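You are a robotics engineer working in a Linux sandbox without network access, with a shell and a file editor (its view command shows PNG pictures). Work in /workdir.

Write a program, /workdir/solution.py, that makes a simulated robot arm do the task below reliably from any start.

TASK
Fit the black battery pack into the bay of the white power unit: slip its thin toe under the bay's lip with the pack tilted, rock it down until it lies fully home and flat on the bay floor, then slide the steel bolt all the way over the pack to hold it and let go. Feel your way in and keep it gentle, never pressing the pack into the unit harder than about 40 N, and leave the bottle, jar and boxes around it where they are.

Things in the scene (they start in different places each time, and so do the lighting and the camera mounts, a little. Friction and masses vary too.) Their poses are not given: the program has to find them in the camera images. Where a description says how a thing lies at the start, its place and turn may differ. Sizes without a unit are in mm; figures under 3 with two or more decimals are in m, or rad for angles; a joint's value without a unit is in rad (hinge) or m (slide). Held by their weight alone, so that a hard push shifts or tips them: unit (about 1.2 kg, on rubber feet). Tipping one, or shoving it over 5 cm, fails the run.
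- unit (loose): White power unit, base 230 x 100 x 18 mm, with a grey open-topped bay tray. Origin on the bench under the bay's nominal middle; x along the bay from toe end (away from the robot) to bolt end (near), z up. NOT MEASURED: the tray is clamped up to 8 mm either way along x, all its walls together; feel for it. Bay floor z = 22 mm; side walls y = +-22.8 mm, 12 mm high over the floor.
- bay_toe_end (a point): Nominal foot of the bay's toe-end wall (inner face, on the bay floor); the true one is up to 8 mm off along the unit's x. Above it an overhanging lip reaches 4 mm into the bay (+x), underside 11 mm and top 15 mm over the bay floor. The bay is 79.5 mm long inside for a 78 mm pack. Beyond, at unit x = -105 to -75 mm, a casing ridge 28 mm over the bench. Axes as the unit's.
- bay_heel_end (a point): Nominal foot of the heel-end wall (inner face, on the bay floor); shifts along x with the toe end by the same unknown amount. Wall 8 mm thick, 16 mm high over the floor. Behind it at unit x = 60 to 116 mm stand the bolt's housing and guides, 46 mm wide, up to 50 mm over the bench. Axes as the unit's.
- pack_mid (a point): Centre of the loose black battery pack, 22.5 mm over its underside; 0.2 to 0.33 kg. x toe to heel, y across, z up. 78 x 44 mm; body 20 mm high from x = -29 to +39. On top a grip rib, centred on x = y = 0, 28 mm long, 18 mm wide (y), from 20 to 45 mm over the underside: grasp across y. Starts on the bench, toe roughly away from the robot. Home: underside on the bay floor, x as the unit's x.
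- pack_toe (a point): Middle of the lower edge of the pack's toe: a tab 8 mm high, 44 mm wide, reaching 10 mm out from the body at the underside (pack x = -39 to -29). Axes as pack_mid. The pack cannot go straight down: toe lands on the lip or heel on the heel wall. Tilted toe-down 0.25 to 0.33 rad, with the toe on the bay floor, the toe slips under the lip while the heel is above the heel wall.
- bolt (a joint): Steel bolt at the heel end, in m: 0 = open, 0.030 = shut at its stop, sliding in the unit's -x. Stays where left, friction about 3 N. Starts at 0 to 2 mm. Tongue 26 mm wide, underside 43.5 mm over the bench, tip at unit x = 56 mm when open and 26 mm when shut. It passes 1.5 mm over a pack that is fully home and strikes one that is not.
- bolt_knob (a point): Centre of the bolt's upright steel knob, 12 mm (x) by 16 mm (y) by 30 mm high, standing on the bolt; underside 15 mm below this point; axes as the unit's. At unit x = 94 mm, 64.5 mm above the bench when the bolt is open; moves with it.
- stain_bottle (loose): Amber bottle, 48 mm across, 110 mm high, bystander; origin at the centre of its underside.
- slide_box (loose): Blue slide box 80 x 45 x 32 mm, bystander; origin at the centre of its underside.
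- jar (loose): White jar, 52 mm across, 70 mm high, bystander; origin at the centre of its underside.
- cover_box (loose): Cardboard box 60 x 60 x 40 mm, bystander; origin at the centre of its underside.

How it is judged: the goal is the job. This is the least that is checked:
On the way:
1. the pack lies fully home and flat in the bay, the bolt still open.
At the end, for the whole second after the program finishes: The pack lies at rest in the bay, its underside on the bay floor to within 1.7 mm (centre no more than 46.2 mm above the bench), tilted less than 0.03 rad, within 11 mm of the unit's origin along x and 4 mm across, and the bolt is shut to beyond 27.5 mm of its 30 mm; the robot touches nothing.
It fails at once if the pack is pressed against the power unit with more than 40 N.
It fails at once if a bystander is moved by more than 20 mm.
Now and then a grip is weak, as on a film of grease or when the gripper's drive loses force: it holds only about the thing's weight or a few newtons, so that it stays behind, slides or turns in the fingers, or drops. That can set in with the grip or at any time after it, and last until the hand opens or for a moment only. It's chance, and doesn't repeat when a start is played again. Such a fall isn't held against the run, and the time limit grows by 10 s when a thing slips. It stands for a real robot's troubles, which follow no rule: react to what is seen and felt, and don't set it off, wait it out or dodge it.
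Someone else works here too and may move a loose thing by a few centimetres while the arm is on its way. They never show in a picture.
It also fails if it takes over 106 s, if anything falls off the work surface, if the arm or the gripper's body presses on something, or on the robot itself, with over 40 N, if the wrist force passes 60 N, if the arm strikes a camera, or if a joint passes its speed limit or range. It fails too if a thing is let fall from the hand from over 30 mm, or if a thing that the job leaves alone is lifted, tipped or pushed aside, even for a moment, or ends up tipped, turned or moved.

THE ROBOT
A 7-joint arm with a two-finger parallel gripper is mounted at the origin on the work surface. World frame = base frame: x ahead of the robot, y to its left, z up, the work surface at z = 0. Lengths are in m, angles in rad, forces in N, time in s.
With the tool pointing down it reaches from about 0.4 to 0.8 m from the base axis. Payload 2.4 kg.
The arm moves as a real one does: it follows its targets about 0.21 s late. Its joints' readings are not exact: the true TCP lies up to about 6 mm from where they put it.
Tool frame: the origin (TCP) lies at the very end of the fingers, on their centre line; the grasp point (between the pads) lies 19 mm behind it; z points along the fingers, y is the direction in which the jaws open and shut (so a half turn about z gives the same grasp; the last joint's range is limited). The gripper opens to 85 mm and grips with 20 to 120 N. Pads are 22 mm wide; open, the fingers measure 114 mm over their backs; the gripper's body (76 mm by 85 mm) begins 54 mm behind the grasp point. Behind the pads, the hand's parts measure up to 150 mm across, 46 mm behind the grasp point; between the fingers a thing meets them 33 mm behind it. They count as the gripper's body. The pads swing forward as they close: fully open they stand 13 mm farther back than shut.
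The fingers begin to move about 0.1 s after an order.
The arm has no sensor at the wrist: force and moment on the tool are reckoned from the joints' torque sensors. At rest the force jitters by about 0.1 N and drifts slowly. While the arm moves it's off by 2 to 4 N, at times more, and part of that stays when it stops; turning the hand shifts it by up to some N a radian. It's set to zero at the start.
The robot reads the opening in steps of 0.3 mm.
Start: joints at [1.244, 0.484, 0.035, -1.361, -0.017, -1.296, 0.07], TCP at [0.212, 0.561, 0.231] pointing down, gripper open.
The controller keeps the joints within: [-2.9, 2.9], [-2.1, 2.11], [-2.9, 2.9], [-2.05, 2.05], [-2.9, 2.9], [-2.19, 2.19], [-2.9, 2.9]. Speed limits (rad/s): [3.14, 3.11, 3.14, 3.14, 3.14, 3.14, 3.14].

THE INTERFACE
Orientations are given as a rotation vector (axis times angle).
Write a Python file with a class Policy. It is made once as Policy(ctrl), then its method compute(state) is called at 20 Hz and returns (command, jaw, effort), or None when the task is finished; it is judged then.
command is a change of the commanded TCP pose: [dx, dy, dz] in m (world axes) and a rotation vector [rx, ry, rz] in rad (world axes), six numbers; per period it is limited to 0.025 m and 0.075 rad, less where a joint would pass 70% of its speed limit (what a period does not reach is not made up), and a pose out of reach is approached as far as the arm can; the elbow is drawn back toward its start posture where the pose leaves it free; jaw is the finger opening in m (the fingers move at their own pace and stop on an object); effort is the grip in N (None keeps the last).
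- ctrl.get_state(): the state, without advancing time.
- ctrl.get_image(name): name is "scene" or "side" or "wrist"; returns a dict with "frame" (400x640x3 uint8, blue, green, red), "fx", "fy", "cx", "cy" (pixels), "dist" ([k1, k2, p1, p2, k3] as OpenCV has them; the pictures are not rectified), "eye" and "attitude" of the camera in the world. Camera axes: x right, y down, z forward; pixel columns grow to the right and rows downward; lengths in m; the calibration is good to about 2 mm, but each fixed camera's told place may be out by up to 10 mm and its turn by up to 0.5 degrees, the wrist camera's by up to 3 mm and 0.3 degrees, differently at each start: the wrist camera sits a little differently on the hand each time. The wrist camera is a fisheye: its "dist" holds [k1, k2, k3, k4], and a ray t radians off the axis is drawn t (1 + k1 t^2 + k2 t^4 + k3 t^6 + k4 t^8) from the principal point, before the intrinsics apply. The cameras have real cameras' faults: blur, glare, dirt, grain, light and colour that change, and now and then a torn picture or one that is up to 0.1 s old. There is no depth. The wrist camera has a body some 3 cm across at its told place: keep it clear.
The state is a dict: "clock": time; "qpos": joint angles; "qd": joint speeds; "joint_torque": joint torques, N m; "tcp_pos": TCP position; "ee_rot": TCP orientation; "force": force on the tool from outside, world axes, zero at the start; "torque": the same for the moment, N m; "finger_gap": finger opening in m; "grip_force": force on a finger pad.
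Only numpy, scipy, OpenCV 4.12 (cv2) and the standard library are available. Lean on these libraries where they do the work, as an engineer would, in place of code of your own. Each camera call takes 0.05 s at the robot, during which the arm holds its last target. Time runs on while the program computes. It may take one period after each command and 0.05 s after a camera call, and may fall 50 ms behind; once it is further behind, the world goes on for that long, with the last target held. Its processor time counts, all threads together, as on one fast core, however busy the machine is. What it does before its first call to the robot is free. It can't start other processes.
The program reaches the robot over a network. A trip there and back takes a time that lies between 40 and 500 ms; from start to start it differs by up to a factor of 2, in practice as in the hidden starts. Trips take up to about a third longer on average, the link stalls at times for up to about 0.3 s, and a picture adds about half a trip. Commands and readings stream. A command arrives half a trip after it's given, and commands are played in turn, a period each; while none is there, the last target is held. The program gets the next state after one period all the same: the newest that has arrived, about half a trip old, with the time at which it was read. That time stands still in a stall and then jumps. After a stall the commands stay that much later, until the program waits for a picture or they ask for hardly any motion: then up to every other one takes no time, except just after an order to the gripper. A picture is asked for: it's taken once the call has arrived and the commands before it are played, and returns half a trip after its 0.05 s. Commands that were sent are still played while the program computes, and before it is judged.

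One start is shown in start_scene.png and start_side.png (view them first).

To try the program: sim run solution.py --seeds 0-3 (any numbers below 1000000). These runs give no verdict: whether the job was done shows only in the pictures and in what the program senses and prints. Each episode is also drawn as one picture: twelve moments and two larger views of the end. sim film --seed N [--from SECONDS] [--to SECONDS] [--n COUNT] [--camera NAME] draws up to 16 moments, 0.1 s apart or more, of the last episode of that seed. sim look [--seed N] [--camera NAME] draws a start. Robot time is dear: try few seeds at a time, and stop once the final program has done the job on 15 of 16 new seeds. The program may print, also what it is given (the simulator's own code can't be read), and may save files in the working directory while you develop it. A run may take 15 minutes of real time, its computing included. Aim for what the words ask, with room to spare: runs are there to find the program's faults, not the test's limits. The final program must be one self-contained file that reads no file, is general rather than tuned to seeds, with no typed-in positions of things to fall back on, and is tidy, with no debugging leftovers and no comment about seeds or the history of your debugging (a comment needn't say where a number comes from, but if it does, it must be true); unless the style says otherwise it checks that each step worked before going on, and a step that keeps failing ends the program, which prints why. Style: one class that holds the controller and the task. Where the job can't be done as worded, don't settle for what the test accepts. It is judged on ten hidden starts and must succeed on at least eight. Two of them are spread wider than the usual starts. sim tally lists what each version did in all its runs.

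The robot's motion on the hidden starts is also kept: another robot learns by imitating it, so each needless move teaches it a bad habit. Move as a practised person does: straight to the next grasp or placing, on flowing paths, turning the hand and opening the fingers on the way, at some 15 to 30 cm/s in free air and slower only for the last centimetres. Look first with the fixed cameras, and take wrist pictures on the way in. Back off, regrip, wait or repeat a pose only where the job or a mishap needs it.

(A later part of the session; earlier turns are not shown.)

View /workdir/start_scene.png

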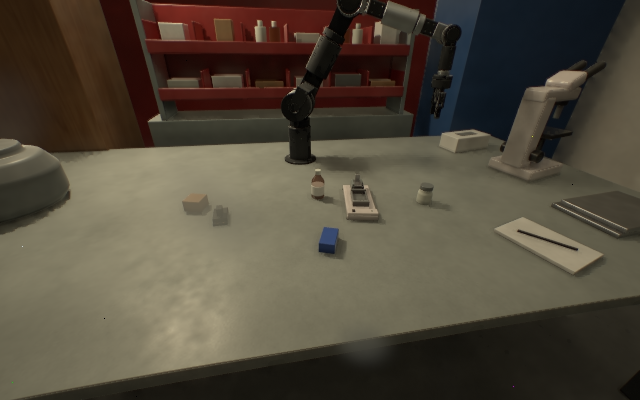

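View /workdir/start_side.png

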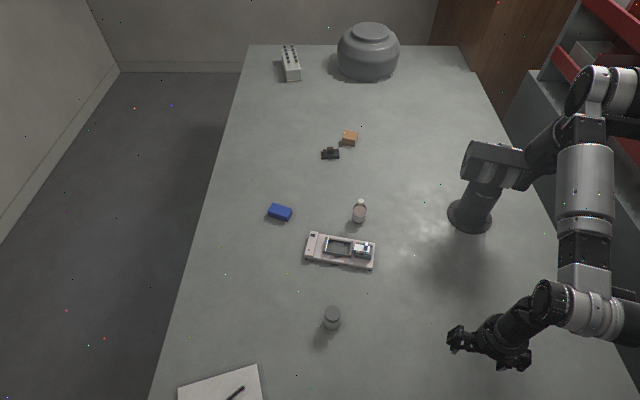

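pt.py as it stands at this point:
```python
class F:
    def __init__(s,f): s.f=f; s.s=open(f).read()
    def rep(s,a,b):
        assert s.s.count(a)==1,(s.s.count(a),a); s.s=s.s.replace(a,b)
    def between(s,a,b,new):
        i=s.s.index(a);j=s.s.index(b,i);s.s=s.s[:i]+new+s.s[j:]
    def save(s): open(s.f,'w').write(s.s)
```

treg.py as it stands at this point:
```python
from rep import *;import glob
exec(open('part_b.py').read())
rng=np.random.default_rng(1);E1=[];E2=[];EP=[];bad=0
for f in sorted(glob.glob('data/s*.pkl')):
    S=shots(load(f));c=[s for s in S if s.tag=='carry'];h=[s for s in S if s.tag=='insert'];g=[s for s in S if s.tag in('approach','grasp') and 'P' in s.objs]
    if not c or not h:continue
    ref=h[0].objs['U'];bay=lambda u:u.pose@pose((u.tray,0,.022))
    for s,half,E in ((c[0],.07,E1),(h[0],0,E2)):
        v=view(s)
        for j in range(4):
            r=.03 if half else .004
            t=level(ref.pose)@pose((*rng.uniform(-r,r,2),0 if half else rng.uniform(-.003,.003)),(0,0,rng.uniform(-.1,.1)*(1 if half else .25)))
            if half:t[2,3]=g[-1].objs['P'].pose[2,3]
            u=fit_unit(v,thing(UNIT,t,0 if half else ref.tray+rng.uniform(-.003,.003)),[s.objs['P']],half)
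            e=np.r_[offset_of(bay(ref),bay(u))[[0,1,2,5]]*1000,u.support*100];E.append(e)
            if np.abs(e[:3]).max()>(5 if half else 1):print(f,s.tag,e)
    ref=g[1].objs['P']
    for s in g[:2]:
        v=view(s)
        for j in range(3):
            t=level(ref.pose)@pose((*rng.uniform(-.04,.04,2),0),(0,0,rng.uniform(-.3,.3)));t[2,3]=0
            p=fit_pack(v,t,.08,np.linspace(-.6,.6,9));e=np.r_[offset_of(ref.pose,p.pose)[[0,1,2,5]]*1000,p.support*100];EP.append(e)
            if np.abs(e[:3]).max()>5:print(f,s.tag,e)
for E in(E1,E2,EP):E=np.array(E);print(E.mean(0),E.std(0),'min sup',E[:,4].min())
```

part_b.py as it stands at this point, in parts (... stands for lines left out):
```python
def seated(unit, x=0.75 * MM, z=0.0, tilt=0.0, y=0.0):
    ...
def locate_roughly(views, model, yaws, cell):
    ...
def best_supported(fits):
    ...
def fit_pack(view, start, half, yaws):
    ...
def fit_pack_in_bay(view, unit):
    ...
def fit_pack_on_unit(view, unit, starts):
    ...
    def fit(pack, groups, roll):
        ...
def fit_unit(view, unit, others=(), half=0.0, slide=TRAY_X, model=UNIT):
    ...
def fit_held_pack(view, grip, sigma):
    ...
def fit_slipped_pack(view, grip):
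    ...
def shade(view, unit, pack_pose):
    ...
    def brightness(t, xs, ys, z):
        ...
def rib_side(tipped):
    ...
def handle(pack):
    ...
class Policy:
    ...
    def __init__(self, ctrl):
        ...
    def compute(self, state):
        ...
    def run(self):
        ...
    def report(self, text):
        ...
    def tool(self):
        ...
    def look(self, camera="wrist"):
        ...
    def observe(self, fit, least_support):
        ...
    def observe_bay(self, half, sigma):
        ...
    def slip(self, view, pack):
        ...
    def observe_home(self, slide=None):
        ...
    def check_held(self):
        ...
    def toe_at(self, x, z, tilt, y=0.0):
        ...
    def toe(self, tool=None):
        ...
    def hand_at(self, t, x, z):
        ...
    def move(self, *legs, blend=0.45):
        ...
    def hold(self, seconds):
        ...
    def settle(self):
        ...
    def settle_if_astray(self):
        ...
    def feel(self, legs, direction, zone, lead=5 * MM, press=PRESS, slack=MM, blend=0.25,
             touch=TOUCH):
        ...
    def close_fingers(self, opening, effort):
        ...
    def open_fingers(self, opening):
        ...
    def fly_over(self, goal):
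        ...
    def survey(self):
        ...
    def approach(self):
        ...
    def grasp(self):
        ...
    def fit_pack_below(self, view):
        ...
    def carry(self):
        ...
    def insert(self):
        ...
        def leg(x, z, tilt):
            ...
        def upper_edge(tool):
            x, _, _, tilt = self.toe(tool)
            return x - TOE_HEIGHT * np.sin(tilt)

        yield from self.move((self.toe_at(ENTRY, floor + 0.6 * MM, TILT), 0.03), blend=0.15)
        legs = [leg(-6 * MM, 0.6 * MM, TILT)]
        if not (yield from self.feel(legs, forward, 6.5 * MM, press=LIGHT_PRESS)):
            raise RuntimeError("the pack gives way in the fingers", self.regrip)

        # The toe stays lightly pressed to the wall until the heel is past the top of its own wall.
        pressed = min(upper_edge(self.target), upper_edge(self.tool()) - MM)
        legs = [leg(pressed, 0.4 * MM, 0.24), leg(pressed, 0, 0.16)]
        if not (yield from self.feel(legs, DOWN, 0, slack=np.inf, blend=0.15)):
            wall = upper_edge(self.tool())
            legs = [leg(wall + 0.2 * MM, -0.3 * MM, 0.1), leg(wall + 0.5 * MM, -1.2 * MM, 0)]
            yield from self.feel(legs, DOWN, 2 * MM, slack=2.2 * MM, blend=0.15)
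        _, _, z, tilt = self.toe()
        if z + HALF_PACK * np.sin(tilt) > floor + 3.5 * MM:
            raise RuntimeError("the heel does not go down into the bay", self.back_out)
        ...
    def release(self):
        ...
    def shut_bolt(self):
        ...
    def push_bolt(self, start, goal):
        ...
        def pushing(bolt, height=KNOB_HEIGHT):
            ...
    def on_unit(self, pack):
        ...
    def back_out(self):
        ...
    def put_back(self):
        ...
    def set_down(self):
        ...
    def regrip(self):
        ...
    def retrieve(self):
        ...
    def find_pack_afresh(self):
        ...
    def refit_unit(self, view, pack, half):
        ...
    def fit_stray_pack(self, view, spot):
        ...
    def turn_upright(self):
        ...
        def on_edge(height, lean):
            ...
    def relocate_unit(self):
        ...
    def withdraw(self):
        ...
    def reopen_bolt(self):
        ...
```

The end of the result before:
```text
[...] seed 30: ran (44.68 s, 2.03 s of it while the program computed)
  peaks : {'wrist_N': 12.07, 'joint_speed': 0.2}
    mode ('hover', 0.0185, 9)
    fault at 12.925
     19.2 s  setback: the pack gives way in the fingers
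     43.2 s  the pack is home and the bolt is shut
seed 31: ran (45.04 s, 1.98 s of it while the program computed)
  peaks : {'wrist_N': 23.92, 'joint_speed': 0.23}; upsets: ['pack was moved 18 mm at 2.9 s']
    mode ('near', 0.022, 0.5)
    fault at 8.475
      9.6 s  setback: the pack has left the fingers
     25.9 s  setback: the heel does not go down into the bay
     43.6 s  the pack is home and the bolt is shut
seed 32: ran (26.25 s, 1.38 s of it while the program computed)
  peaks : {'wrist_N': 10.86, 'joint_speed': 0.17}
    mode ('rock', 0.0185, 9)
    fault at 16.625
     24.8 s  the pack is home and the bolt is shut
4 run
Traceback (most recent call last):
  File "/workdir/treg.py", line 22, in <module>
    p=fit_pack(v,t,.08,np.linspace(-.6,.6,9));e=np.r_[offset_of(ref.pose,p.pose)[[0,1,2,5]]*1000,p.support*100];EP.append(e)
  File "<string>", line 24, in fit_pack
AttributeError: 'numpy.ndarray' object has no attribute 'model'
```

```bash
cd /workdir && sed -i 's/p=fit_pack(v,t,/p=fit_pack(v,thing(PACK,t),/' treg.py; python3 rep.py s data/s31.pkl data/s30.pkl| cut -c1-130 | grep -v -E "survey|approach|retrieve P sup 0.[0-5]"; python3 rep.py t data/s31.pkl insert 3 | sed -n 25,62p; python3 - <<'E'
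import cv2,re,numpy as np
fs=re.findall(r'picture: (\S+)',open('out.txt').read())
cv2.imwrite('m.png',np.vstack([np.hstack([cv2.imread(f)[675:,:900] for f in fs[i:i+2]]) for i in (0,2)]))
E
```

View /workdir/m.png

```text
data/s31.pkl
  5.1 grasp P sup 0.83 [475.1 161.2  -2.1] rpy [  -0.1    0.5 2891.6]
  8.8 carry held 0.85 0.52 [-0.5  2.8 28.1 -0.3  2.5  0.3]
  8.8 carry U sup 0.80 [ 614.6 -166.7   -3.3] rpy [  -5.6   -1.5 3107.2] tray -3.0 bolt 0.0
  8.8 carry FAULT ('near', 0.022, 0.5)
  9.6 carry ## setback: the pack has left the fingers
  12.2 retrieve U sup 0.82 [ 614.4 -166.1   -4.2] rpy [  -2.4   -0.8 3124.3] tray -2.9 bolt 0.0
  12.2 retrieve P sup 0.63 [ 618.5 -165.6   19.7] rpy [   0.9   -1.3 3126.6]
  12.2 retrieve P sup 0.80 [590.8  41.8  -7.1] rpy [   -0.7     0.5 -2457.8]
  15.0 grasp P sup 0.83 [592.6  39.5  -0.9] rpy [   -2.3     0.6 -2454.2]
  18.3 carry held 0.84 0.55 [ 1.1  2.9 27.9 -0.5  3.3  0.5]
  18.3 carry U sup 0.83 [ 614.4 -166.8   -4.3] rpy [  -4.5    1.7 3109.5] tray -2.5 bolt 0.0
  19.9 insert held 0.72 0.38 [ 0.8  2.8 28.3 -0.3  5.2  0.1]
  19.9 insert U sup 0.87 [ 613.8 -165.8   -5.3] rpy [  -0.6    3.2 3122.3] tray -2.0 bolt 0.0
  22.4 insert feel True [  9.1   0.7   1.7 309.9]
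  24.0 insert feel True [  2.8   0.6   2.9 311.8]
  25.0 insert feel False [ -0.3   0.4   2.3 204.4]
  25.9 insert feel True [-1.8  0.4  2.7 78.4]
  25.9 insert ## setback: the heel does not go down into the bay
  28.7 carry held 0.83 0.41 [-0.1  2.8 29.1  0.5  7.7 -1.4]
  28.7 carry U sup 0.91 [ 615.  -166.7   -3.9] rpy [   4.4   -1.7 3118.4] tray -2.4 bolt 0.0
  30.3 insert held 0.65 0.32 [-0.4  2.8 29.8  1.4  7.7 -2.6]
  30.3 insert U sup 0.86 [ 613.9 -165.8   -5.2] rpy [  -0.1    3.4 3122.6] tray -1.9 bolt 0.0
  33.0 insert feel True [  9.2   0.6   1.3 310.2]
  35.0 insert feel True [  2.    0.4   1.9 312.2]
  36.0 insert feel False [ -0.6   0.2   1.7 203.1]
  36.9 insert feel True [-1.3  0.5  1.3 88.1]
  38.1 release U sup 0.72 [ 617.4 -165.5   -4. ] rpy [   0.4    3.8 3121.5] tray -1.7 bolt 0.0
  42.0 shut_bolt feel True 
  43.6 shut_bolt U sup 0.74 [ 617.5 -166.    -3.3] rpy [   3.3   -4.8 3123.9] tray -2.2 bolt 28.9
  43.6 shut_bolt ## the pack is home and the bolt is shut
data/s30.pkl
  6.3 grasp P sup 0.84 [ 518.6 -194.3   -4.1] rpy [  -1.9   -0.3 2387.8]
  10.3 carry held 0.86 0.46 [-0.1  0.5 26.   1.   1.6 -1.1]
  10.3 carry U sup 0.75 [464.3 259.8  -4.3] rpy [    2.7    -0.4 -3061.2] tray 1.9 bolt 0.0
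  12.0 insert held 0.68 0.33 [ 0.2  0.7 26.1  0.4  0.5 -0.8]
  12.0 insert U sup 0.84 [463.4 257.9  -3.3] rpy [    2.8    -0.3 -3081.3] tray 2.2 bolt 0.0
  12.9 insert FAULT ('hover', 0.0185, 9)
  16.4 insert feel True [  9.   -0.   -4.4 309.1]
  19.2 insert feel False [ -2.8   0.2  -3.1 308.7]
  19.2 insert ## setback: the pack gives way in the fingers
  21.6 retrieve U sup 0.89 [464.7 258.4  -3.4] rpy [    2.7    -3.2 -3078.9] tray 2.1 bolt -0.0
  21.6 retrieve P sup 0.80 [459.5 257.7  28.4] rpy [    2.7  -214.1 -3073.4]
  23.5 grasp U sup 0.76 [464.  258.1  -3.6] rpy [    3.1    -2.2 -3081.1] tray 2.5 bolt -0.0
  23.5 grasp P sup 0.70 [458.5 257.8  28.2] rpy [   -0.   -211.9 -3087.7]
  27.2 carry held 0.78 0.49 [-0.6  0.5 27.6  0.8 -0.1 -0.7]
  27.2 carry U sup 0.70 [465.5 258.2  -3.6] rpy [    2.5    -1.2 -3088. ] tray 2.9 bolt -0.0
  28.9 insert held 0.69 0.36 [-0.2  0.8 27.3  0.1 -0.9 -1. ]
  28.9 insert U sup 0.89 [463.5 257.9  -3.2] rpy [    4.7    -0.3 -3081.9] tray 2.4 bolt -0.0
  31.6 insert feel True [  9.5  -0.5   1.  310. ]
  33.9 insert feel True [  1.6  -0.2   1.6 312.2]
  34.8 insert feel False [  0.8  -0.5   0.8 220.6]
  36.1 insert feel False [-0.7 -0.6  0.4 40.3]
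  37.1 release U sup 0.73 [464.5 258.3  -4.1] rpy [    4.      2.5 -3079.7] tray 2.5 bolt -0.0
  41.9 shut_bolt feel True 
  43.2 shut_bolt U sup 0.77 [464.8 258.5  -4. ] rpy [    3.5    -3.4 -3081.9] tray 2.6 bolt 28.6
  43.2 shut_bolt ## the pack is home and the bolt is shut
insert 23.23 [ 5.8 -1.5  1.4 31. ] [ 9.8 -0.8  0.7 31.1] [ 0.3 -0.3  3.9] 15.9 83
insert 23.38 [ 4.6 -1.5  1.4 31. ] [ 8.4 -1.1  0.7 31. ] [ 0.5 -0.1  1.2] 15.9 86
insert 23.52 [ 3.4 -1.5  1.4 31. ] [ 8.  -1.1  0.9 31.3] [2.5 0.1 2. ] 15.9 86
insert 23.68 [ 2.6 -1.5  1.4 31. ] [ 6.5 -1.   1.4 31.2] [ 4.5 -1.1  4. ] 15.9 86
insert 23.82 [ 2.6 -1.5  1.4 31. ] [ 5.3 -0.9  1.7 31.2] [ 5.6 -1.8  6.3] 15.9 86
insert 23.96 [ 2.6 -1.5  1.4 31. ] [ 4.2 -0.9  1.9 31.2] [ 5.  -2.5  6.9] 15.9 87
insert 24.12 [ 2.4 -1.5  1.3 29.2] [ 3.5 -0.9  2.  31.2] [ 5.1 -2.5  7.7] 15.9 87
insert 24.27 [ 2.2 -1.5  1.2 26.6] [ 3.4 -0.9  2.  31.2] [ 5.  -2.8  7.9] 15.9 87
insert 24.43 [ 2.  -1.5  1.1 23.9] [ 2.  -0.9  1.2 30.1] [ 3.8 -1.  11.2] 15.4 102
insert 24.58 [ 1.8 -1.5  1.  21.4] [ 1.7 -1.   1.3 27.9] [3.7 0.  8.9] 15.4 102
insert 24.73 [ 1.6 -1.5  0.9 18.8] [ 1.4 -1.1  1.3 25.5] [ 3.5 -0.6  9.2] 15.4 102
insert 24.85 [ 1.5 -1.5  0.8 16.5] [ 1.2 -1.1  1.4 23.5] [ 2.7 -0.6  8.1] 15.4 102
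insert 25.03 [ 1.4 -1.5  0.7 15.7] [ 0.9 -1.1  1.4 20.4] [ 2.8 -1.   9.4] 15.4 102
insert 25.18 [ 0.9 -1.5  0.6 13.2] [ 0.6 -1.2  1.4 18. ] [ 2.1 -0.2  9.5] 15.4 102
insert 25.29 [ 0.4 -1.6  0.5 10.4] [ 0.5 -1.2  1.5 16.7] [ 2.7 -0.1  9.9] 15.4 102
insert 25.48 [ 0.1 -1.6  0.3  8.1] [ 0.2 -1.2  1.4 14.6] [ 4.6 -0.4 12.5] 15.4 102
insert 25.62 [ 0.  -1.6  0.   5.8] [-0.  -1.2  1.4 12.5] [ 5.8 -1.  12.9] 15.4 102
insert 25.77 [-0.1 -1.6 -0.2  3.6] [-0.3 -1.2  1.5  9.9] [ 6.2 -2.  13.9] 15.4 102
insert 29.88 [ 8.6 -0.4 22.4 31. ] [ 8.8  6.7 34.3 27.7] [-0.7  0.1  0.3] 15.4 101
insert 30.02 [ 8.6 -0.4 22.4 31. ] [ 8.6  2.  25.9 29.9] [-0.2 -0.3  0.4] 15.4 101
insert 30.38 [ 9.2 -0.6 21.4 31. ] [ 9.2  0.5 22.8 30.8] [-0.8 -0.8 -0. ] 15.4 101
insert 30.56 [ 9.6 -0.9 19.7 31. ] [ 9.2  0.3 22.3 30.9] [-0.7 -0.2  0.1] 15.4 101
insert 30.71 [10.  -1.2 17.5 31. ] [ 9.3  0.1 22.  31. ] [-0.2 -0.2 -0.1] 15.4 101
insert 30.84 [10.2 -1.4 16.2 31. ] [ 9.  -0.  21.5 30.9] [-0.5 -0.6  0.7] 15.4 101
insert 30.93 [10.2 -1.4 15.1 31. ] [ 9.  -0.4 20.3 30.9] [ 0.1 -0.5  0.7] 15.4 101
insert 31.16 [10.2 -1.4 14.1 31. ] [10.  -1.2 17.2 31. ] [-0.1 -0.7 -0.2] 15.4 101
insert 31.31 [10.2 -1.4 12.6 31. ] [10.  -1.4 16.1 31. ] [-0.1 -0.7  0.2] 15.4 101
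insert 31.45 [10.2 -1.4 11.1 31. ] [10.1 -1.5 15.1 31. ] [-0.1 -0.9  0.4] 15.4 101
insert 31.59 [10.2 -1.4  9.6 31. ] [10.2 -1.3 13.8 31. ] [-0.1 -0.9  1.1] 15.4 101
insert 31.75 [10.2 -1.4  8.1 31. ] [10.3 -1.1 12.3 31. ] [-0.9 -1.4  1.2] 15.4 101
insert 31.91 [10.2 -1.4  6.6 31. ] [10.3 -0.9 10.8 31. ] [-0.5  0.   1. ] 15.4 101
insert 32.05 [10.2 -1.4  5.1 31. ] [10.3 -0.9  9.3 31. ] [-1.3 -0.8  0.7] 15.4 101
insert 32.20 [10.2 -1.4  3.6 31. ] [10.4 -0.9  7.8 31. ] [-0.6 -1.3  0.5] 15.4 101
insert 32.35 [10.2 -1.4  2.1 31. ] [10.4 -0.8  6.4 31. ] [-0.8  0.1  0.4] 15.4 101
insert 32.51 [10.2 -1.4  0.6 31. ] [10.4 -0.9  4.8 31. ] [0.1 0.4 0.3] 15.4 101
insert 32.66 [10.2 -1.4 -0.4 31. ] [10.4 -0.9  3.3 31. ] [ 0.4 -0.2  0.7] 15.4 101
insert 32.81 [10.2 -1.4 -0.4 31. ] [10.4 -0.8  1.8 31. ] [ 0.4 -0.2  1.2] 15.4 101
insert 32.96 [10.2 -1.4 -1.4 31. ] [10.4 -0.8  0.5 31. ] [1.4 0.  3.8] 15.4 101
```

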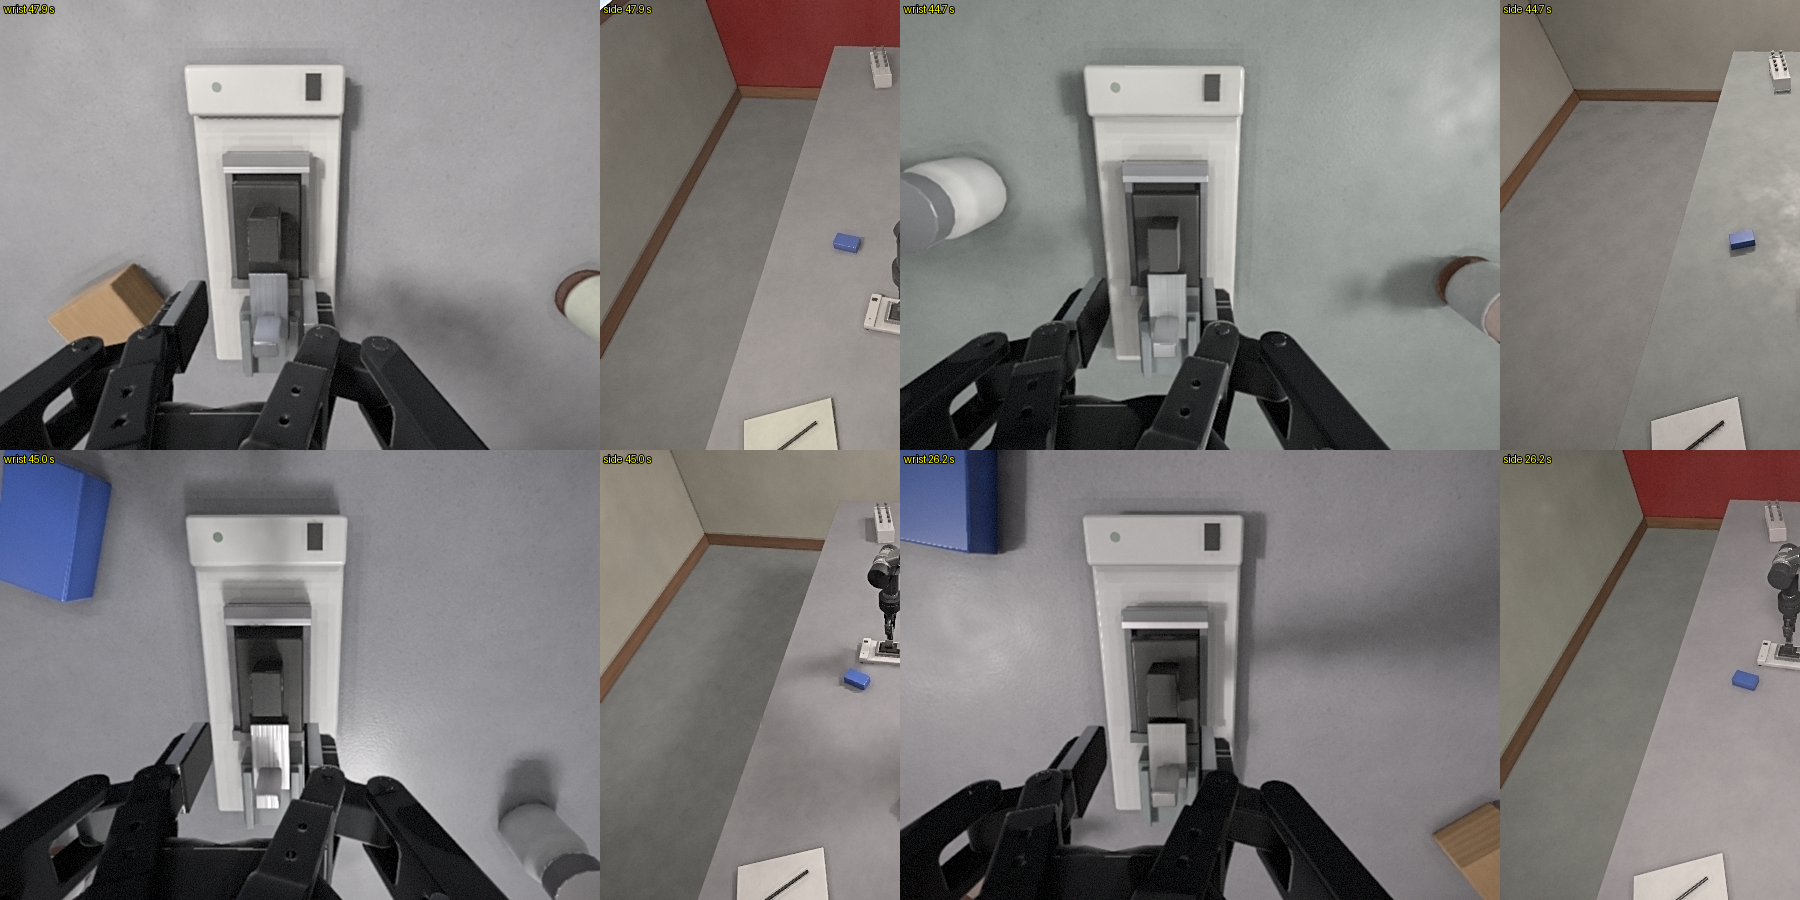

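```bash
cd /workdir && cat > p16.py <<'E'
from pt import F
b=F('part_b.py')
b.rep('''            legs = [leg(wall + 0.2 * MM, -0.3 * MM, 0.1), leg(wall + 0.5 * MM, -1.2 * MM, 0)]
            yield from self.feel(legs, DOWN, 2 * MM, slack=2.2 * MM, blend=0.15)
        _, _, z, tilt = self.toe()
        if z + HALF_PACK * np.sin(tilt) > floor + 3.5 * MM:
''','''            legs = [leg(wall + 0.2 * MM, -0.2 * MM, 0.08), leg(wall + 0.5 * MM, -MM, 0)]
            yield from self.feel(legs, DOWN, 2 * MM, slack=2.2 * MM, blend=0.15, touch=KNOCK)
        _, _, z, tilt = self.toe()
        if z + 2 * HALF_PACK * np.sin(tilt) > floor + 10 * MM:
''')
b.save()
E
python3 p16.py; python3 treg.py | tail -8; cat part_a.py part_b.py > solution.py; awk 'length>100{print FILENAME": "FNR": "length}' part_a.py part_b.py; python3 -m pyflakes solution.py 2>&1 | head; sed -n 50,85p part_a.py; cat part_b.py
```

```text
data/s20.pkl carry [-32.1 -13.4  45.9 -20.1  46.4]
data/s20.pkl carry [ -9.3 -11.7  39.7 -15.8  41.7]
data/s20.pkl carry [ 36.9 -12.7  40.8   8.9  45.6]
data/s20.pkl carry [-32.1 -13.4  45.9 -19.6  46.3]
part_b.py: 189: 101
part_b.py: 241: 101
part_b.py: 332: 101
part_b.py: 414: 101
part_b.py: 570: 101
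part_b.py: 588: 101
part_b.py: 589: 104
HALF_PACK, HALF_WIDTH, TOE_HEIGHT = 39 * MM, 22 * MM, 8 * MM
KNOB, STROKE = 94 * MM, 30 * MM

FAST, BRISK, SLOW = 0.28, 0.16, 0.08  # m/s
TURN_RATE = 0.9                       # rad/s
CLEAR = 0.13                          # height that passes over everything on the bench
NEAREST = 0.43                        # paths bend to stay this far from the arm's base
GRASP_HEIGHT = 26 * MM                # fingertips over the pack's underside
KNOB_HEIGHT = 60 * MM                 # fingertips over the bench
KNOB_REACH = 17 * MM                  # half the knob plus half a finger, along the bolt
PACK_OPENING, KNOB_OPENING = 44 * MM, 34 * MM
PACK_EFFORT, PUSH_EFFORT = 100, 40    # N
EMPTY_GAP, WIDEST_GAP = 9 * MM, 31 * MM  # fingers on the rib or the knob stand between these
TILT = 0.31
RIB_DOWN = np.arctan2(13, 25)         # how much further a tipped pack can roll, onto its rib
LEAN = 0.85                           # turned this far, a tipped pack falls onto its underside
ASIDE = 45 * MM                       # held this far to one side, the pack leaves the bay in view
HOVER = 22 * MM                       # toe over the bay floor for the last look
ENTRY = 9 * MM                        # toe from the toe wall on the way down: clear of lip and bolt
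PRESS, LIGHT_PRESS = 2.1 * MM, 1.6 * MM  # how far the target runs ahead where contact is expected
STALLED = 1.1                         # s without progress that count as contact
TOUCH, KNOCK = 2.5, 6.0               # N that count as contact where it is expected, and elsewhere
PACK_SUPPORT, UNIT_SUPPORT = 0.45, 0.42  # least support of a fit that is trusted
BAY_SUPPORT = 0.3                     # the same for the pack against the dark bay
ATTEMPTS = 5

PACK_SWEEPS = [{Y: 8 * MM, YAW: 0.15}, {X: 10 * MM, Y: 2 * MM, Z: 6 * MM},
               {Y: 2 * MM, YAW: 0.04, Z: 4 * MM}]
DOWN = np.array([0, 0, -1.0])
HAND_DOWN = np.diag([-1.0, 1, -1, 1])  # the tool in a thing's axes, the camera on the toe's side
GOOD_GRIP = HAND_DOWN + np.outer([0, 0, GRASP_HEIGHT, 0], [0, 0, 0, 1])
CORNERS = np.array(list(itertools.product((0, 1), repeat=3)))


# ---------------------------------------------------------------------------------- geometry


def seated(unit, x=0.75 * MM, z=0.0, tilt=0.0, y=0.0):
    """Pose of a pack with its toe x from the bay's toe wall and z over the bay's floor."""
    toe = pose((BAY_END + unit.tray + x, y, BAY_FLOOR + z), (0, -tilt, 0))
    return level(unit.pose) @ toe @ pose((HALF_PACK, 0, 0))


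def locate_roughly(views, model, yaws, cell):
    """Search the arm's whole reach in one fixed view, and let the other one vote as well."""
    strips = [pose((0.57, y, 0), (0, 0, np.pi)) for y in (-0.33, -0.11, 0.11, 0.33)]
    found = [search(views[0], thing(model, strip), (0.22, 0.11), yaws, cell) for strip in strips]
    for match in found:
        match.score += search(views[1], match, (0.04, 0.04), (-0.1, 0, 0.1), cell).score
    return max(found, key=lambda match: match.score)


def best_supported(fits):
    return max(fits, key=lambda fit: fit.support)


def fit_pack(view, start, half, yaws):
    """A pack that lies on the bench as `start` does, or within `half` of it and turned."""
    groups, rise = PACK_SWEEPS, 4 * MM
    if start.model is not PACK:  # the outline of a tipped pack tells little of its height
        groups, rise = [{X: 3 * MM, Y: 2 * MM, YAW: 0.08}], MM
    sigma = [0.02, 0.02, rise, 0.005, 0.005, 0.1, 1, 1]
    starts = start, search(view, start, (half, half), yaws, 2 * MM)
    return best_supported(refine(view, sweep(view, pack, groups), sigma) for pack in starts)


def fit_pack_in_bay(view, unit):
    """The pack fitted lying home, then propped on the heel wall and on the lip in a few places."""
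    unit = thing(UNIT, unit.pose, unit.tray, unit.bolt)
    rests = [seated(unit)]
    rests += [seated(unit, x * MM, 0, np.arctan2(16, 79.5 - x)) for x in (6, 12, 18)]
    rests += [seated(unit, x * MM, 15.3 * MM, -0.2) for x in (0, -6)]
    groups, sigma = [{X: 3 * MM, Y: MM, Z: MM}], [2 * MM, MM, MM, 0.01, 0.01, 0.01, 1, 1]
    return [refine(view, sweep(view, thing(PACK, rest), groups, [unit]), sigma, [unit])
            for rest in rests]


def fit_pack_on_unit(view, unit, starts):
    """The pack resting in the bay, or else leaning on the unit near one of the poses `starts`."""
    pitching = {X: 4 * MM, PITCH: 0.12, Z: 6 * MM}
    rolling = {Y: 6 * MM, ROLL: 0.3, Z: 4 * MM}

    def fit(pack, groups, roll):
        sigma = [0.02, 0.02, 4 * MM, roll, 0.05, 0.1, 1, 1]
        return refine(view, sweep(view, pack, groups, [unit]), sigma, [unit])

    resting = best_supported(fit_pack_in_bay(view, unit))
    square = best_supported(fit(thing(PACK, t), [*PACK_SWEEPS, pitching], 0.005) for t in starts)
    rolled = fit(square, [rolling, pitching], 0.1)
    leaning = rolled if rolled.support > square.support + 0.15 else square
    return leaning if leaning.support > resting.support + 0.2 else resting


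def fit_unit(view, unit, others=(), half=0.0, slide=TRAY_X, model=UNIT):
    """The unit within `half` of where it was last seen, with at most one sliding part free.

    A wide search holds on to the height, which one picture can confuse with the place.
    """
    starts = [thing(model, level(unit.pose), unit.tray, unit.bolt)]
    if half:
        yaws = np.linspace(-0.24, 0.24, 9)
        starts.append(search(view, starts[0], (half, half), yaws, 2.5 * MM, others))
    rise = 1.5 * MM if half else 5 * MM
    along = {X: 8 * MM}
    sigma = [0.02, 0.02, rise, 0.005, 0.005, 0.1, MM, 0.01 * MM]
    if slide:
        along[slide], sigma[slide] = 9 * MM, 4 * MM
    groups = [{Y: 7 * MM, YAW: 0.04, Z: rise}, along, {X: 2 * MM, Y: MM, Z: 0.8 * rise}]
    return best_supported(refine(view, sweep(view, start, groups, others), sigma, others)
                          for start in starts)


def fit_held_pack(view, grip, sigma):
    """The pack in the fingers, within about `sigma` of the pose `grip` in the tool's axes."""
    start = thing(PACK, view.tool @ grip)
    near = sweep(view, start, [{X: 5 * MM, Y: 4 * MM, Z: 3 * MM}])
    return refine(view, near, [sigma] * 3 + [0.004, 0.008, 0.004, 1, 1], prior=start)


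def fit_slipped_pack(view, grip):
    """The pack wherever it may have slid or turned to between the pads."""
    groups = [{X: 10 * MM, Y: 2 * MM, Z: 12 * MM}, {X: 3 * MM, PITCH: 0.07, Z: 4 * MM}]
    fits = []
    for pitch in np.linspace(-0.48, 0.48, 9):
        turn = pose((0, 0, -10 * MM), (0, pitch, 0)) @ pose((0, 0, 10 * MM))
        start = thing(PACK, view.tool @ turn @ grip)
        fits.append(refine(view, sweep(view, start, groups), [0.02] * 3 + [0.004, 0.1, 0.004, 1, 1],
                           prior=start))
    return max(fits, key=lambda fit: fit.merit)


def shade(view, unit, pack_pose):
    """Brightness where a pack at this pose has its top, as a share of that of the unit's base."""
    def brightness(t, xs, ys, z):
        pixels = project(view, apply(t, np.array(list(itertools.product(xs, ys, [z]))) * MM))
        values = cv2.remap(np.nan_to_num(view.gray), np.float32([pixels]), None, cv2.INTER_LINEAR)
        return np.median(values) + 1

    return (brightness(pack_pose, range(-24, 12, 7), range(-17, 18, 7), 20)
            / brightness(unit.pose, range(-70, 1, 14), (-44, -40, 40, 44), 18))


def rib_side(tipped):
    """Which way along its y the rib of a tipped pack points."""
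    return np.sign(tipped.lo[-1, 1])


def handle(pack):
    """The axes in which a pack is grasped: a tipped one is taken by the two ends of its rib."""
    if pack.model is PACK:
        return pack.pose
    ways = [pack.pose @ pose((0, rib_side(pack) * 36 * MM, -7 * MM), (0, 0, turn))
            for turn in (np.pi / 2, -np.pi / 2)]
    return min(ways, key=lambda t: t[:2, 0] @ t[:2, 3])


# -------------------------------------------------------------------------------------- task

class Policy:
    """The task as a chain of steps.

    A step is a generator of tool targets, one per period, that returns the step to follow. One
    whose check fails raises RuntimeError(reason, step that puts it right).
    """

    def __init__(self, ctrl):
        self.ctrl = ctrl
        self.state = ctrl.get_state()
        self.forces = deque([self.state["force"]], maxlen=3)
        self.target = self.tool()
        self.jaw, self.effort = self.state["finger_gap"], PACK_EFFORT
        self.lens_maps = {}
        self.mount = None            # the tool in the wrist camera's axes
        self.centring = np.eye(4)    # undoes the sideways error of the wrist camera's told place
        self.grip = None             # the pack in the tool's axes, while it is held
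        self.pack = self.unit = None
        self.clear_spot = None       # where the pack lay at first
        self.empty_shade = 0.6       # of the empty bay, whose edges alone can pass for a pack's
        self.failures = Counter()
        self.task = self.run()

    def compute(self, state):
        if state["clock"] > self.state["clock"]:
            self.forces.append(state["force"])
        self.state = state
        target = next(self.task, None)
        if target is None:
            return None
        command, self.target = change(self.target, target), target
        return command, self.jaw, self.effort

    def run(self):
        step = self.survey
        while step:
            try:
                step = yield from step()
            except RuntimeError as setback:
                reason, remedy = setback.args
                self.failures[step] += 1
                if remedy is None or self.failures[step] >= ATTEMPTS:
                    self.report(f"giving up: {reason}")
                    return
                self.report(f"setback: {reason}")
                step = remedy
        self.report("the pack is home and the bolt is shut")

    def report(self, text):
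        print(f"{self.state['clock']:5.1f} s  {text}")

    # Sensing

    def tool(self):
        return pose(self.state["tcp_pos"], self.state["ee_rot"])

    def look(self, camera="wrist"):
        shot = self.ctrl.get_image(camera)
        self.state = self.ctrl.get_state()
        if camera not in self.lens_maps:
            self.lens_maps[camera] = lens_map(shot)
        view = make_view(shot, self.lens_maps[camera])
        if camera == "wrist":
            if self.mount is None:
                self.mount = view.from_world @ self.tool()
            view.tool = np.linalg.inv(view.from_world) @ self.mount
            view.hand = [fingers(view.tool @ np.linalg.inv(self.centring), self.state["finger_gap"])]
        return view

    def observe(self, fit, least_support):
        """Fit a thing in a wrist picture, or in a second one if the first is spoilt; else None."""
        for _ in range(2):
            found = fit(self.look())
            if found.support >= least_support:
                return found
        return None

    def observe_bay(self, half, sigma):
        """Measure the unit and the held pack in one picture; gives the picture and the pack."""
        for _ in range(2):
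            view = self.look()
            self.check_held()
            pack = fit_held_pack(view, self.grip, sigma)
            unit = fit_unit(view, self.unit, [pack], half)
            if pack.support >= PACK_SUPPORT and unit.support >= UNIT_SUPPORT:
                break
            half = max(half, 0.05)
        if unit.support < UNIT_SUPPORT:
            raise RuntimeError("the unit is not where it was seen", self.relocate_unit)
        self.unit = unit
        return view, pack

    def slip(self, view, pack):
        """How far the pack is seen from where it was thought to be held."""
        return np.linalg.norm(offset_of(view.tool @ self.grip, pack.pose)[:3])

    def observe_home(self, slide=None):
        """Update the unit; says whether the pack lies home rather than propped up or elsewhere."""
        for half in (0, 0.04):
            view = self.look()
            unit = fit_unit(view, self.unit, (), half, slide, LOADED_UNIT)
            home, *propped = (pack.support for pack in fit_pack_in_bay(view, unit))
            if unit.support >= UNIT_SUPPORT and home > max(BAY_SUPPORT, max(propped) - 0.1):
                self.unit = thing(UNIT, unit.pose, unit.tray, unit.bolt)
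                return True
        return False

    def check_held(self):
        if self.grip is not None and self.state["finger_gap"] < EMPTY_GAP:
            self.pack = thing(PACK, self.tool() @ self.grip)
            self.grip = None
            raise RuntimeError("the pack has left the fingers", self.retrieve)

    def toe_at(self, x, z, tilt, y=0.0):
        """Tool pose that puts the held pack's toe x from the toe wall and z over the bay floor."""
        return seated(self.unit, x, z, tilt, y) @ np.linalg.inv(self.grip)

    def toe(self, tool=None):
        """Where the arm's readings put the held pack's toe, as x, y, z of `toe_at`, and its tilt."""
        tool = self.tool() if tool is None else tool
        pack = np.linalg.inv(seated(self.unit, -HALF_PACK)) @ tool @ self.grip
        return (*apply(pack, (-HALF_PACK, 0, 0)), np.arcsin(pack[2, 0]))

    def hand_at(self, t, x, z):
        """Tool pose with the fingertips at x, z in the axes t of a thing."""
        return t @ pose((x, 0, z)) @ HAND_DOWN @ self.centring

    # Motion

    def move(self, *legs, blend=0.45):
        for target in trajectory(self.target, legs, blend):
            yield target
            self.check_held()

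    def hold(self, seconds):
        for _ in range(round(seconds / PERIOD)):
            yield self.target

    def settle(self):
        """Let the arm come to rest and count on from there: what it cut short is not made up."""
        yield from self.hold(0.4)
        for _ in range(round(1.5 / PERIOD)):
            if np.abs(self.state["qd"]).max() < 0.015:
                break
            yield self.target
        self.target = self.tool()

    def settle_if_astray(self):
        off = change(self.target, self.tool())
        if np.linalg.norm(off[:3]) > 6 * MM or np.linalg.norm(off[3:]) > 0.025:
            yield from self.settle()

    def feel(self, legs, direction, zone, lead=5 * MM, press=PRESS, slack=MM, blend=0.25,
             touch=TOUCH):
        """Follow the legs until something resists along `direction`; says whether it did.

        Contact is expected in the last `zone` of the path, which is done when the tool is within
        `slack` of its end. The readings come late, so the force is bounded by how far the target
        may run ahead of the measured position: by `lead` before the zone, and by `press` in it.
< truncated lines 329-404 >
... self.grasp

    def grasp(self):
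        """Come down along the pack's own axis, look once more and take it by the rib."""
        on_unit, expected = self.on_unit(self.pack), handle(self.pack)
        yield from self.move((self.hand_at(expected, 0, 65 * MM), BRISK))
        yield from self.hold(0.15)
        pack = self.observe(self.fit_pack_below, BAY_SUPPORT if on_unit else PACK_SUPPORT)
        if pack is None:
            raise RuntimeError("the pack is not under the hand", self.retrieve)
        self.pack = pack
        yield from self.settle_if_astray()
        legs = [(self.hand_at(handle(pack), 0, GRASP_HEIGHT), SLOW)]
        if np.linalg.norm(offset_of(expected, handle(pack))[:2]) > 6 * MM:
            legs.insert(0, (self.hand_at(handle(pack), 0, 60 * MM), SLOW))
        yield from self.move(*legs, blend=0.35)
        yield from self.hold(0.1)
        if not (yield from self.close_fingers(0.0, PACK_EFFORT)):
            raise RuntimeError("the fingers missed the rib", self.retrieve)
        self.grip = np.linalg.inv(self.target) @ pack.pose
        if pack.model is not PACK:
            return self.turn_upright
        if on_unit:
            return self.back_out
        self.unit.pose[2, 3] = pack.pose[2, 3]  # both stand on the bench
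        return self.carry

    def fit_pack_below(self, view):
        if not self.on_unit(self.pack):
            return fit_pack(view, self.pack, 0.05, np.linspace(-0.3, 0.3, 5))
        self.refit_unit(view, self.pack, 0)
        return fit_pack_on_unit(view, self.unit, [self.pack.pose])

    def carry(self):
        """Carry the pack to the unit, look at the bay from beside it, and tilt on the way down."""
        side = np.copysign(ASIDE, self.toe()[Y])
        for target in self.fly_over(self.toe_at(ENTRY, CLEAR - BAY_FLOOR, 0.1, side)):
            yield target
            lifted = offset_of(self.pack.pose, target @ self.grip)
            just_lifted = np.hypot(*lifted[:2]) < 0.06 and lifted[Z] > 20 * MM
            slack = self.state["grip_force"] < PACK_EFFORT / 2
            if slack and just_lifted and not self.on_unit(self.pack):
                raise RuntimeError("the grip has gone slack", self.put_back)
        view, pack = self.observe_bay(0.07, 3 * MM)
        self.empty_shade = shade(view, self.unit, seated(self.unit))
        if pack.support < 0.65 or self.slip(view, pack) > 4 * MM:
            slipped = fit_slipped_pack(view, self.grip)
            pack = slipped if slipped.merit > pack.merit + 0.05 else pack
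        self.pack = thing(PACK, seated(self.unit))
        if pack.support >= PACK_SUPPORT:
            self.grip = np.linalg.inv(view.tool) @ pack.pose
            self.centring = pose((0, -self.grip[1, 3], 0))
        x, y, z, _ = self.toe()
        legs = []
        if abs(y) > ASIDE + 15 * MM or abs(x - ENTRY) > 30 * MM:
            legs.append((self.toe_at(ENTRY, z, 0.1, np.clip(y, -ASIDE, ASIDE)), BRISK))
        off = offset_of(self.grip, GOOD_GRIP)
        if pack.support < PACK_SUPPORT or abs(off[PITCH]) > 0.15 or np.linalg.norm(off[:3]) > 8 * MM:
            yield from self.move(*legs, (self.toe_at(ENTRY, HOVER + 15 * MM, TILT), BRISK))
            raise RuntimeError("the pack sits badly in the fingers", self.set_down)
        yield from self.move(*legs, (self.toe_at(ENTRY, HOVER, TILT), BRISK))
        return self.insert

    def insert(self):
        """Toe down to the floor, forward under the lip to the wall, then rock the heel in."""
        for _ in range(3):
            yield from self.hold(0.3)
            view, pack = self.observe_bay(0, MM)
            if pack.support < BAY_SUPPORT or self.slip(view, pack) > 3 * MM:
                raise RuntimeError("the pack has slipped in the fingers", self.carry)
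            self.grip = np.linalg.inv(view.tool) @ pack.pose
            yield from self.settle_if_astray()
            x, y, z, _ = self.toe()
            if np.hypot(x - ENTRY, y) < 6 * MM and z > HOVER - 5 * MM:
                break
            yield from self.move((self.toe_at(ENTRY, HOVER, TILT), SLOW))
        forward = -level(self.unit.pose)[:3, 0]

        legs = [(self.toe_at(ENTRY, 17 * MM, TILT), 0.015),
                (self.toe_at(ENTRY, -7 * MM, TILT), 0.010)]
        touched = yield from self.feel(legs, DOWN, 9.5 * MM, lead=5.5 * MM)
        floor = self.toe()[Z]
        if floor > 6 * MM:
            raise RuntimeError("the toe came down on the bay's rim", self.back_out)
        if not touched:
            raise RuntimeError("the pack gives way in the fingers", self.regrip)

        # From here on x is that of the toe's upper edge, which leads while the pack is tilted.
        def leg(x, z, tilt):
            return self.toe_at(x + TOE_HEIGHT * np.sin(tilt), floor + z, tilt), 0.008

        def upper_edge(tool):
            x, _, _, tilt = self.toe(tool)
            return x - TOE_HEIGHT * np.sin(tilt)

        yield from self.move((self.toe_at(ENTRY, floor + 0.6 * MM, TILT), 0.03), blend=0.15)
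        legs = [leg(-6 * MM, 0.6 * MM, TILT)]
        if not (yield from self.feel(legs, forward, 6.5 * MM, press=LIGHT_PRESS)):
            raise RuntimeError("the pack gives way in the fingers", self.regrip)

        # The toe stays lightly pressed to the wall until the heel is past the top of its own wall.
        pressed = min(upper_edge(self.target), upper_edge(self.tool()) - MM)
        legs = [leg(pressed, 0.4 * MM, 0.24), leg(pressed, 0, 0.16)]
        if not (yield from self.feel(legs, DOWN, 0, slack=np.inf, blend=0.15)):
            wall = upper_edge(self.tool())
            legs = [leg(wall + 0.2 * MM, -0.2 * MM, 0.08), leg(wall + 0.5 * MM, -MM, 0)]
            yield from self.feel(legs, DOWN, 2 * MM, slack=2.2 * MM, blend=0.15, touch=KNOCK)
        _, _, z, tilt = self.toe()
        if z + 2 * HALF_PACK * np.sin(tilt) > floor + 10 * MM:
            raise RuntimeError("the heel does not go down into the bay", self.back_out)
        return self.release

    def release(self):
        """Let go, rise clear of the rib and see that the pack lies home."""
        yield from self.open_fingers(PACK_OPENING)
        above = self.hand_at(level(self.unit.pose), self.unit.tray + 3 * MM, 70 * MM)
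        yield from self.move((above, SLOW), blend=0.25)
        if not self.observe_home():
            raise RuntimeError("the pack does not lie home", self.retrieve)
        return self.shut_bolt

    def shut_bolt(self):
        """Push the bolt until it meets its stop, draw back and see that it is shut."""
        before = self.unit.pose
        stopped, felt = yield from self.push_bolt(self.unit.bolt, STROKE)
        if not self.observe_home(BOLT_X):
            raise RuntimeError("the pack does not lie home", self.reopen_bolt)
        felt += min(offset_of(before, self.unit.pose)[X], 0)  # less what the unit itself has slid
        if (stopped and felt > STROKE - 3.5 * MM) or self.unit.bolt > STROKE - 1.5 * MM:
            return None
        self.unit.bolt = min(felt, self.unit.bolt)
        blocked_again = stopped and self.failures[self.shut_bolt] % 2
        raise RuntimeError("the bolt is not fully shut",
                           self.reopen_bolt if blocked_again else self.shut_bolt)

    def push_bolt(self, start, goal):
        """Pass the knob between the fingers, close them beyond it and push it with their sides.

        A grip on the knob would couple the stiff arm to the unit and could lift it off its feet.
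        Returns whether the bolt came up against something, and how far shut it was by then.
        """
        unit, way = level(self.unit.pose), 1 if goal else -1

        def pushing(bolt, height=KNOB_HEIGHT):
            return self.hand_at(unit, KNOB - bolt + way * KNOB_REACH, height)

        self.jaw = KNOB_OPENING
        yield from self.move((pushing(start - way * 6 * MM), BRISK), blend=0.35)
        yield from self.hold(0.1)
        if (yield from self.close_fingers(3 * MM, PUSH_EFFORT)):
            raise RuntimeError("the fingers closed on the knob", self.withdraw)
        legs = [(pushing(goal + way * 6 * MM, KNOB_HEIGHT - 2 * MM), 0.025)]
        stopped = yield from self.feel(legs, -way * unit[:3, 0], 7.5 * MM, lead=16 * MM, touch=3.0)
        reached = KNOB + way * KNOB_REACH - offset_of(unit, self.tool())[X]
        self.unit = thing(UNIT, unit, self.unit.tray, np.clip(reached, 0, STROKE))
        self.jaw = PACK_OPENING
        yield from self.move((pushing(reached - way * 4 * MM), SLOW),
                             (pushing(reached - way * 4 * MM, 95 * MM), BRISK),
                             (self.hand_at(unit, 5 * MM, 110 * MM), BRISK), blend=0.25)
        yield from self.hold(0.15)
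        return stopped, reached

    # The steps that put a mishap right

    def on_unit(self, pack):
        x, y, _ = apply(np.linalg.inv(self.unit.pose), pack.pose[:3, 3])
        return abs(x) < 0.13 and abs(y) < 0.06

    def back_out(self):
        """Draw the held pack's toe out from under the lip and lift it for another try."""
        x, y, z, tilt = self.toe()
        legs = []
        if z < 10 * MM and x < ENTRY:
            x, z = max(x, TOE_HEIGHT * np.sin(TILT)), min(z + 0.8 * MM, 2.3 * MM)
            legs = [(self.toe_at(x, z, TILT, y), 0.02), (self.toe_at(ENTRY, z, TILT, y), 0.015)]
        last = legs[-1][0] if legs else self.target
        yield from self.move(*legs, (pose((0, 0, 15 * MM)) @ last, 0.05), blend=0.25)
        return self.carry

    def put_back(self):
        """Lower the pack onto the spot it was just lifted from."""
        grasped = self.pack.pose @ np.linalg.inv(self.grip)
        yield from self.move((pose((0, 0, 24 * MM)) @ grasped, BRISK))
        yield from self.settle()
        yield from self.feel([(grasped, 0.02)], DOWN, 2 * MM)
        return self.regrip

    def set_down(self):
        """Lower a badly held pack until it rests in the mouth of the bay."""
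        yield from self.settle()
        yield from self.feel([(self.toe_at(ENTRY, 0, TILT), 0.015)], DOWN, 2 * MM)
        return self.regrip

    def regrip(self):
        """Let go of the pack where it rests, to take it afresh."""
        self.pack = thing(PACK, self.tool() @ self.grip)
        yield from self.open_fingers(PACK_OPENING)
        return self.retrieve

    def retrieve(self):
        """Find the pack again, on the bench or on the unit, however it is turned."""
        yield from self.open_fingers(PACK_OPENING)
        for place in (lambda: self.pack, self.find_pack_afresh):
            spot = level(self.unit.pose)
            spot[:2, 3] = place().pose[:2, 3]
            yield from self.fly_over(self.hand_at(spot, 0, CLEAR + 0.01))
            yield from self.settle()
            pack = self.observe(lambda view: self.fit_stray_pack(view, spot), BAY_SUPPORT)
            if pack:
                self.pack = pack
                home = np.abs(offset_of(seated(self.unit), pack.pose) / ([4 * MM] * 3 + [0.06] * 3))
                doubted = self.failures[self.shut_bolt] or self.failures[self.release] > 1
                return self.release if home.max() < 1 and not doubted else self.grasp
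        raise RuntimeError("the pack is not to be seen lying so that it can be taken", self.retrieve)

    def find_pack_afresh(self):
        views = self.look("side"), self.look("scene")
        return locate_roughly(views, PACK, np.linspace(-np.pi / 2, np.pi / 2, 13), 3 * MM)

    def refit_unit(self, view, pack, half):
        unit = fit_unit(view, self.unit, [pack], half)
        if unit.support >= UNIT_SUPPORT:
            self.unit = unit

    def fit_stray_pack(self, view, spot):
        """The pack near `spot`: on the bench, upright or tipped either way, or on the unit."""
        yaws, found = np.linspace(-np.pi, np.pi, 24, endpoint=False), [thing(PACK, spot)]
        if np.linalg.norm(offset_of(self.unit.pose, spot)[:2]) < 0.15:
            rough = search(view, thing(PACK, pose((0, 0, 20 * MM)) @ level(self.unit.pose)),
                           (0.1, 0.05), yaws, 3 * MM)
            self.refit_unit(view, rough, 0.04)
            starts = [rough.pose @ pose((0, 0, rise * MM), (0, 0, turn)) @ pose(rotvec=(0, -tilt, 0))
                      for turn in (0, np.pi) for rise, tilt in ((0, 0), (11, 0.2), (10, -0.2), (18, 0))]
            pack = fit_pack_on_unit(view, self.unit, starts)
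            if self.on_unit(pack) and shade(view, self.unit, pack.pose) < 0.9 * self.empty_shade:
                found.append(pack)
        starts = [(thing(PACK, spot), PACK)]
        for side, roll in itertools.product((1, -1), (0, RIB_DOWN)):
            edge = np.array([0, side * 20 * MM, 0])
            rolled = spot @ pose(edge, (-side * roll, 0, 0)) @ pose(-edge)
            starts.append((thing(TIPPED_PACK[side], rolled), TIPPED_PACK[-side]))
        for start, mirrored in starts:
            rough = search(view, start, (0.15, 0.15), yaws, 3 * MM, [self.unit])
            end_for_end = thing(mirrored, rough.pose @ pose(rotvec=(0, 0, np.pi)))
            fits = [fit_pack(view, pack, 0.015, (-0.13, 0, 0.13)) for pack in (rough, end_for_end)]
            found += [p for p in fits if p.support > PACK_SUPPORT + 0.1 and not self.on_unit(p)]
        return best_supported(found)

    def turn_upright(self):
        """Stand a tipped pack on its lower edge where it lay at first, and let it settle flat."""
        side = rib_side(self.pack)
        spot = level(self.pack.pose) if self.clear_spot is None else self.clear_spot

        def on_edge(height, lean):
            edge = pose((0, side * HALF_WIDTH, height), (side * lean, 0, 0))
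            return spot @ edge @ np.linalg.inv(self.grip)

        yield from self.fly_over(on_edge(CLEAR, 0))
        yield from self.move((on_edge(12 * MM, LEAN), BRISK))
        yield from self.settle()
        yield from self.feel([(on_edge(-6 * MM, LEAN), 0.012)], DOWN, 10 * MM)
        yield from self.open_fingers(PACK_OPENING)
        yield from self.move((self.target @ pose((0, 0, -50 * MM)), BRISK))
        self.pack = thing(PACK, spot)
        return self.retrieve

    def relocate_unit(self):
        yield from self.move((raised(self.target, CLEAR + GRASP_HEIGHT), BRISK))
        views = self.look("scene"), self.look("side")
        self.unit = locate_roughly(views, UNIT, np.linspace(-0.7, 0.7, 15), 4 * MM)
        return self.carry

    def withdraw(self):
        """Let go of the knob and look at the unit again."""
        yield from self.open_fingers(KNOB_OPENING)
        yield from self.move((raised(self.target, 95 * MM), BRISK),
                             (self.hand_at(level(self.unit.pose), 5 * MM, 110 * MM), BRISK))
        return self.shut_bolt if self.observe_home(BOLT_X) else self.reopen_bolt

    def reopen_bolt(self):
        yield from self.push_bolt(STROKE, 0)
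        return self.retrieve
Traceback (most recent call last):
  File "/workdir/treg.py", line 7, in <module>
    ref=h[0].objs['U'];bay=lambda u:u.pose@pose((u.tray,0,.022))
        ~~~~~~~~~^^^^^
KeyError: 'U'
```

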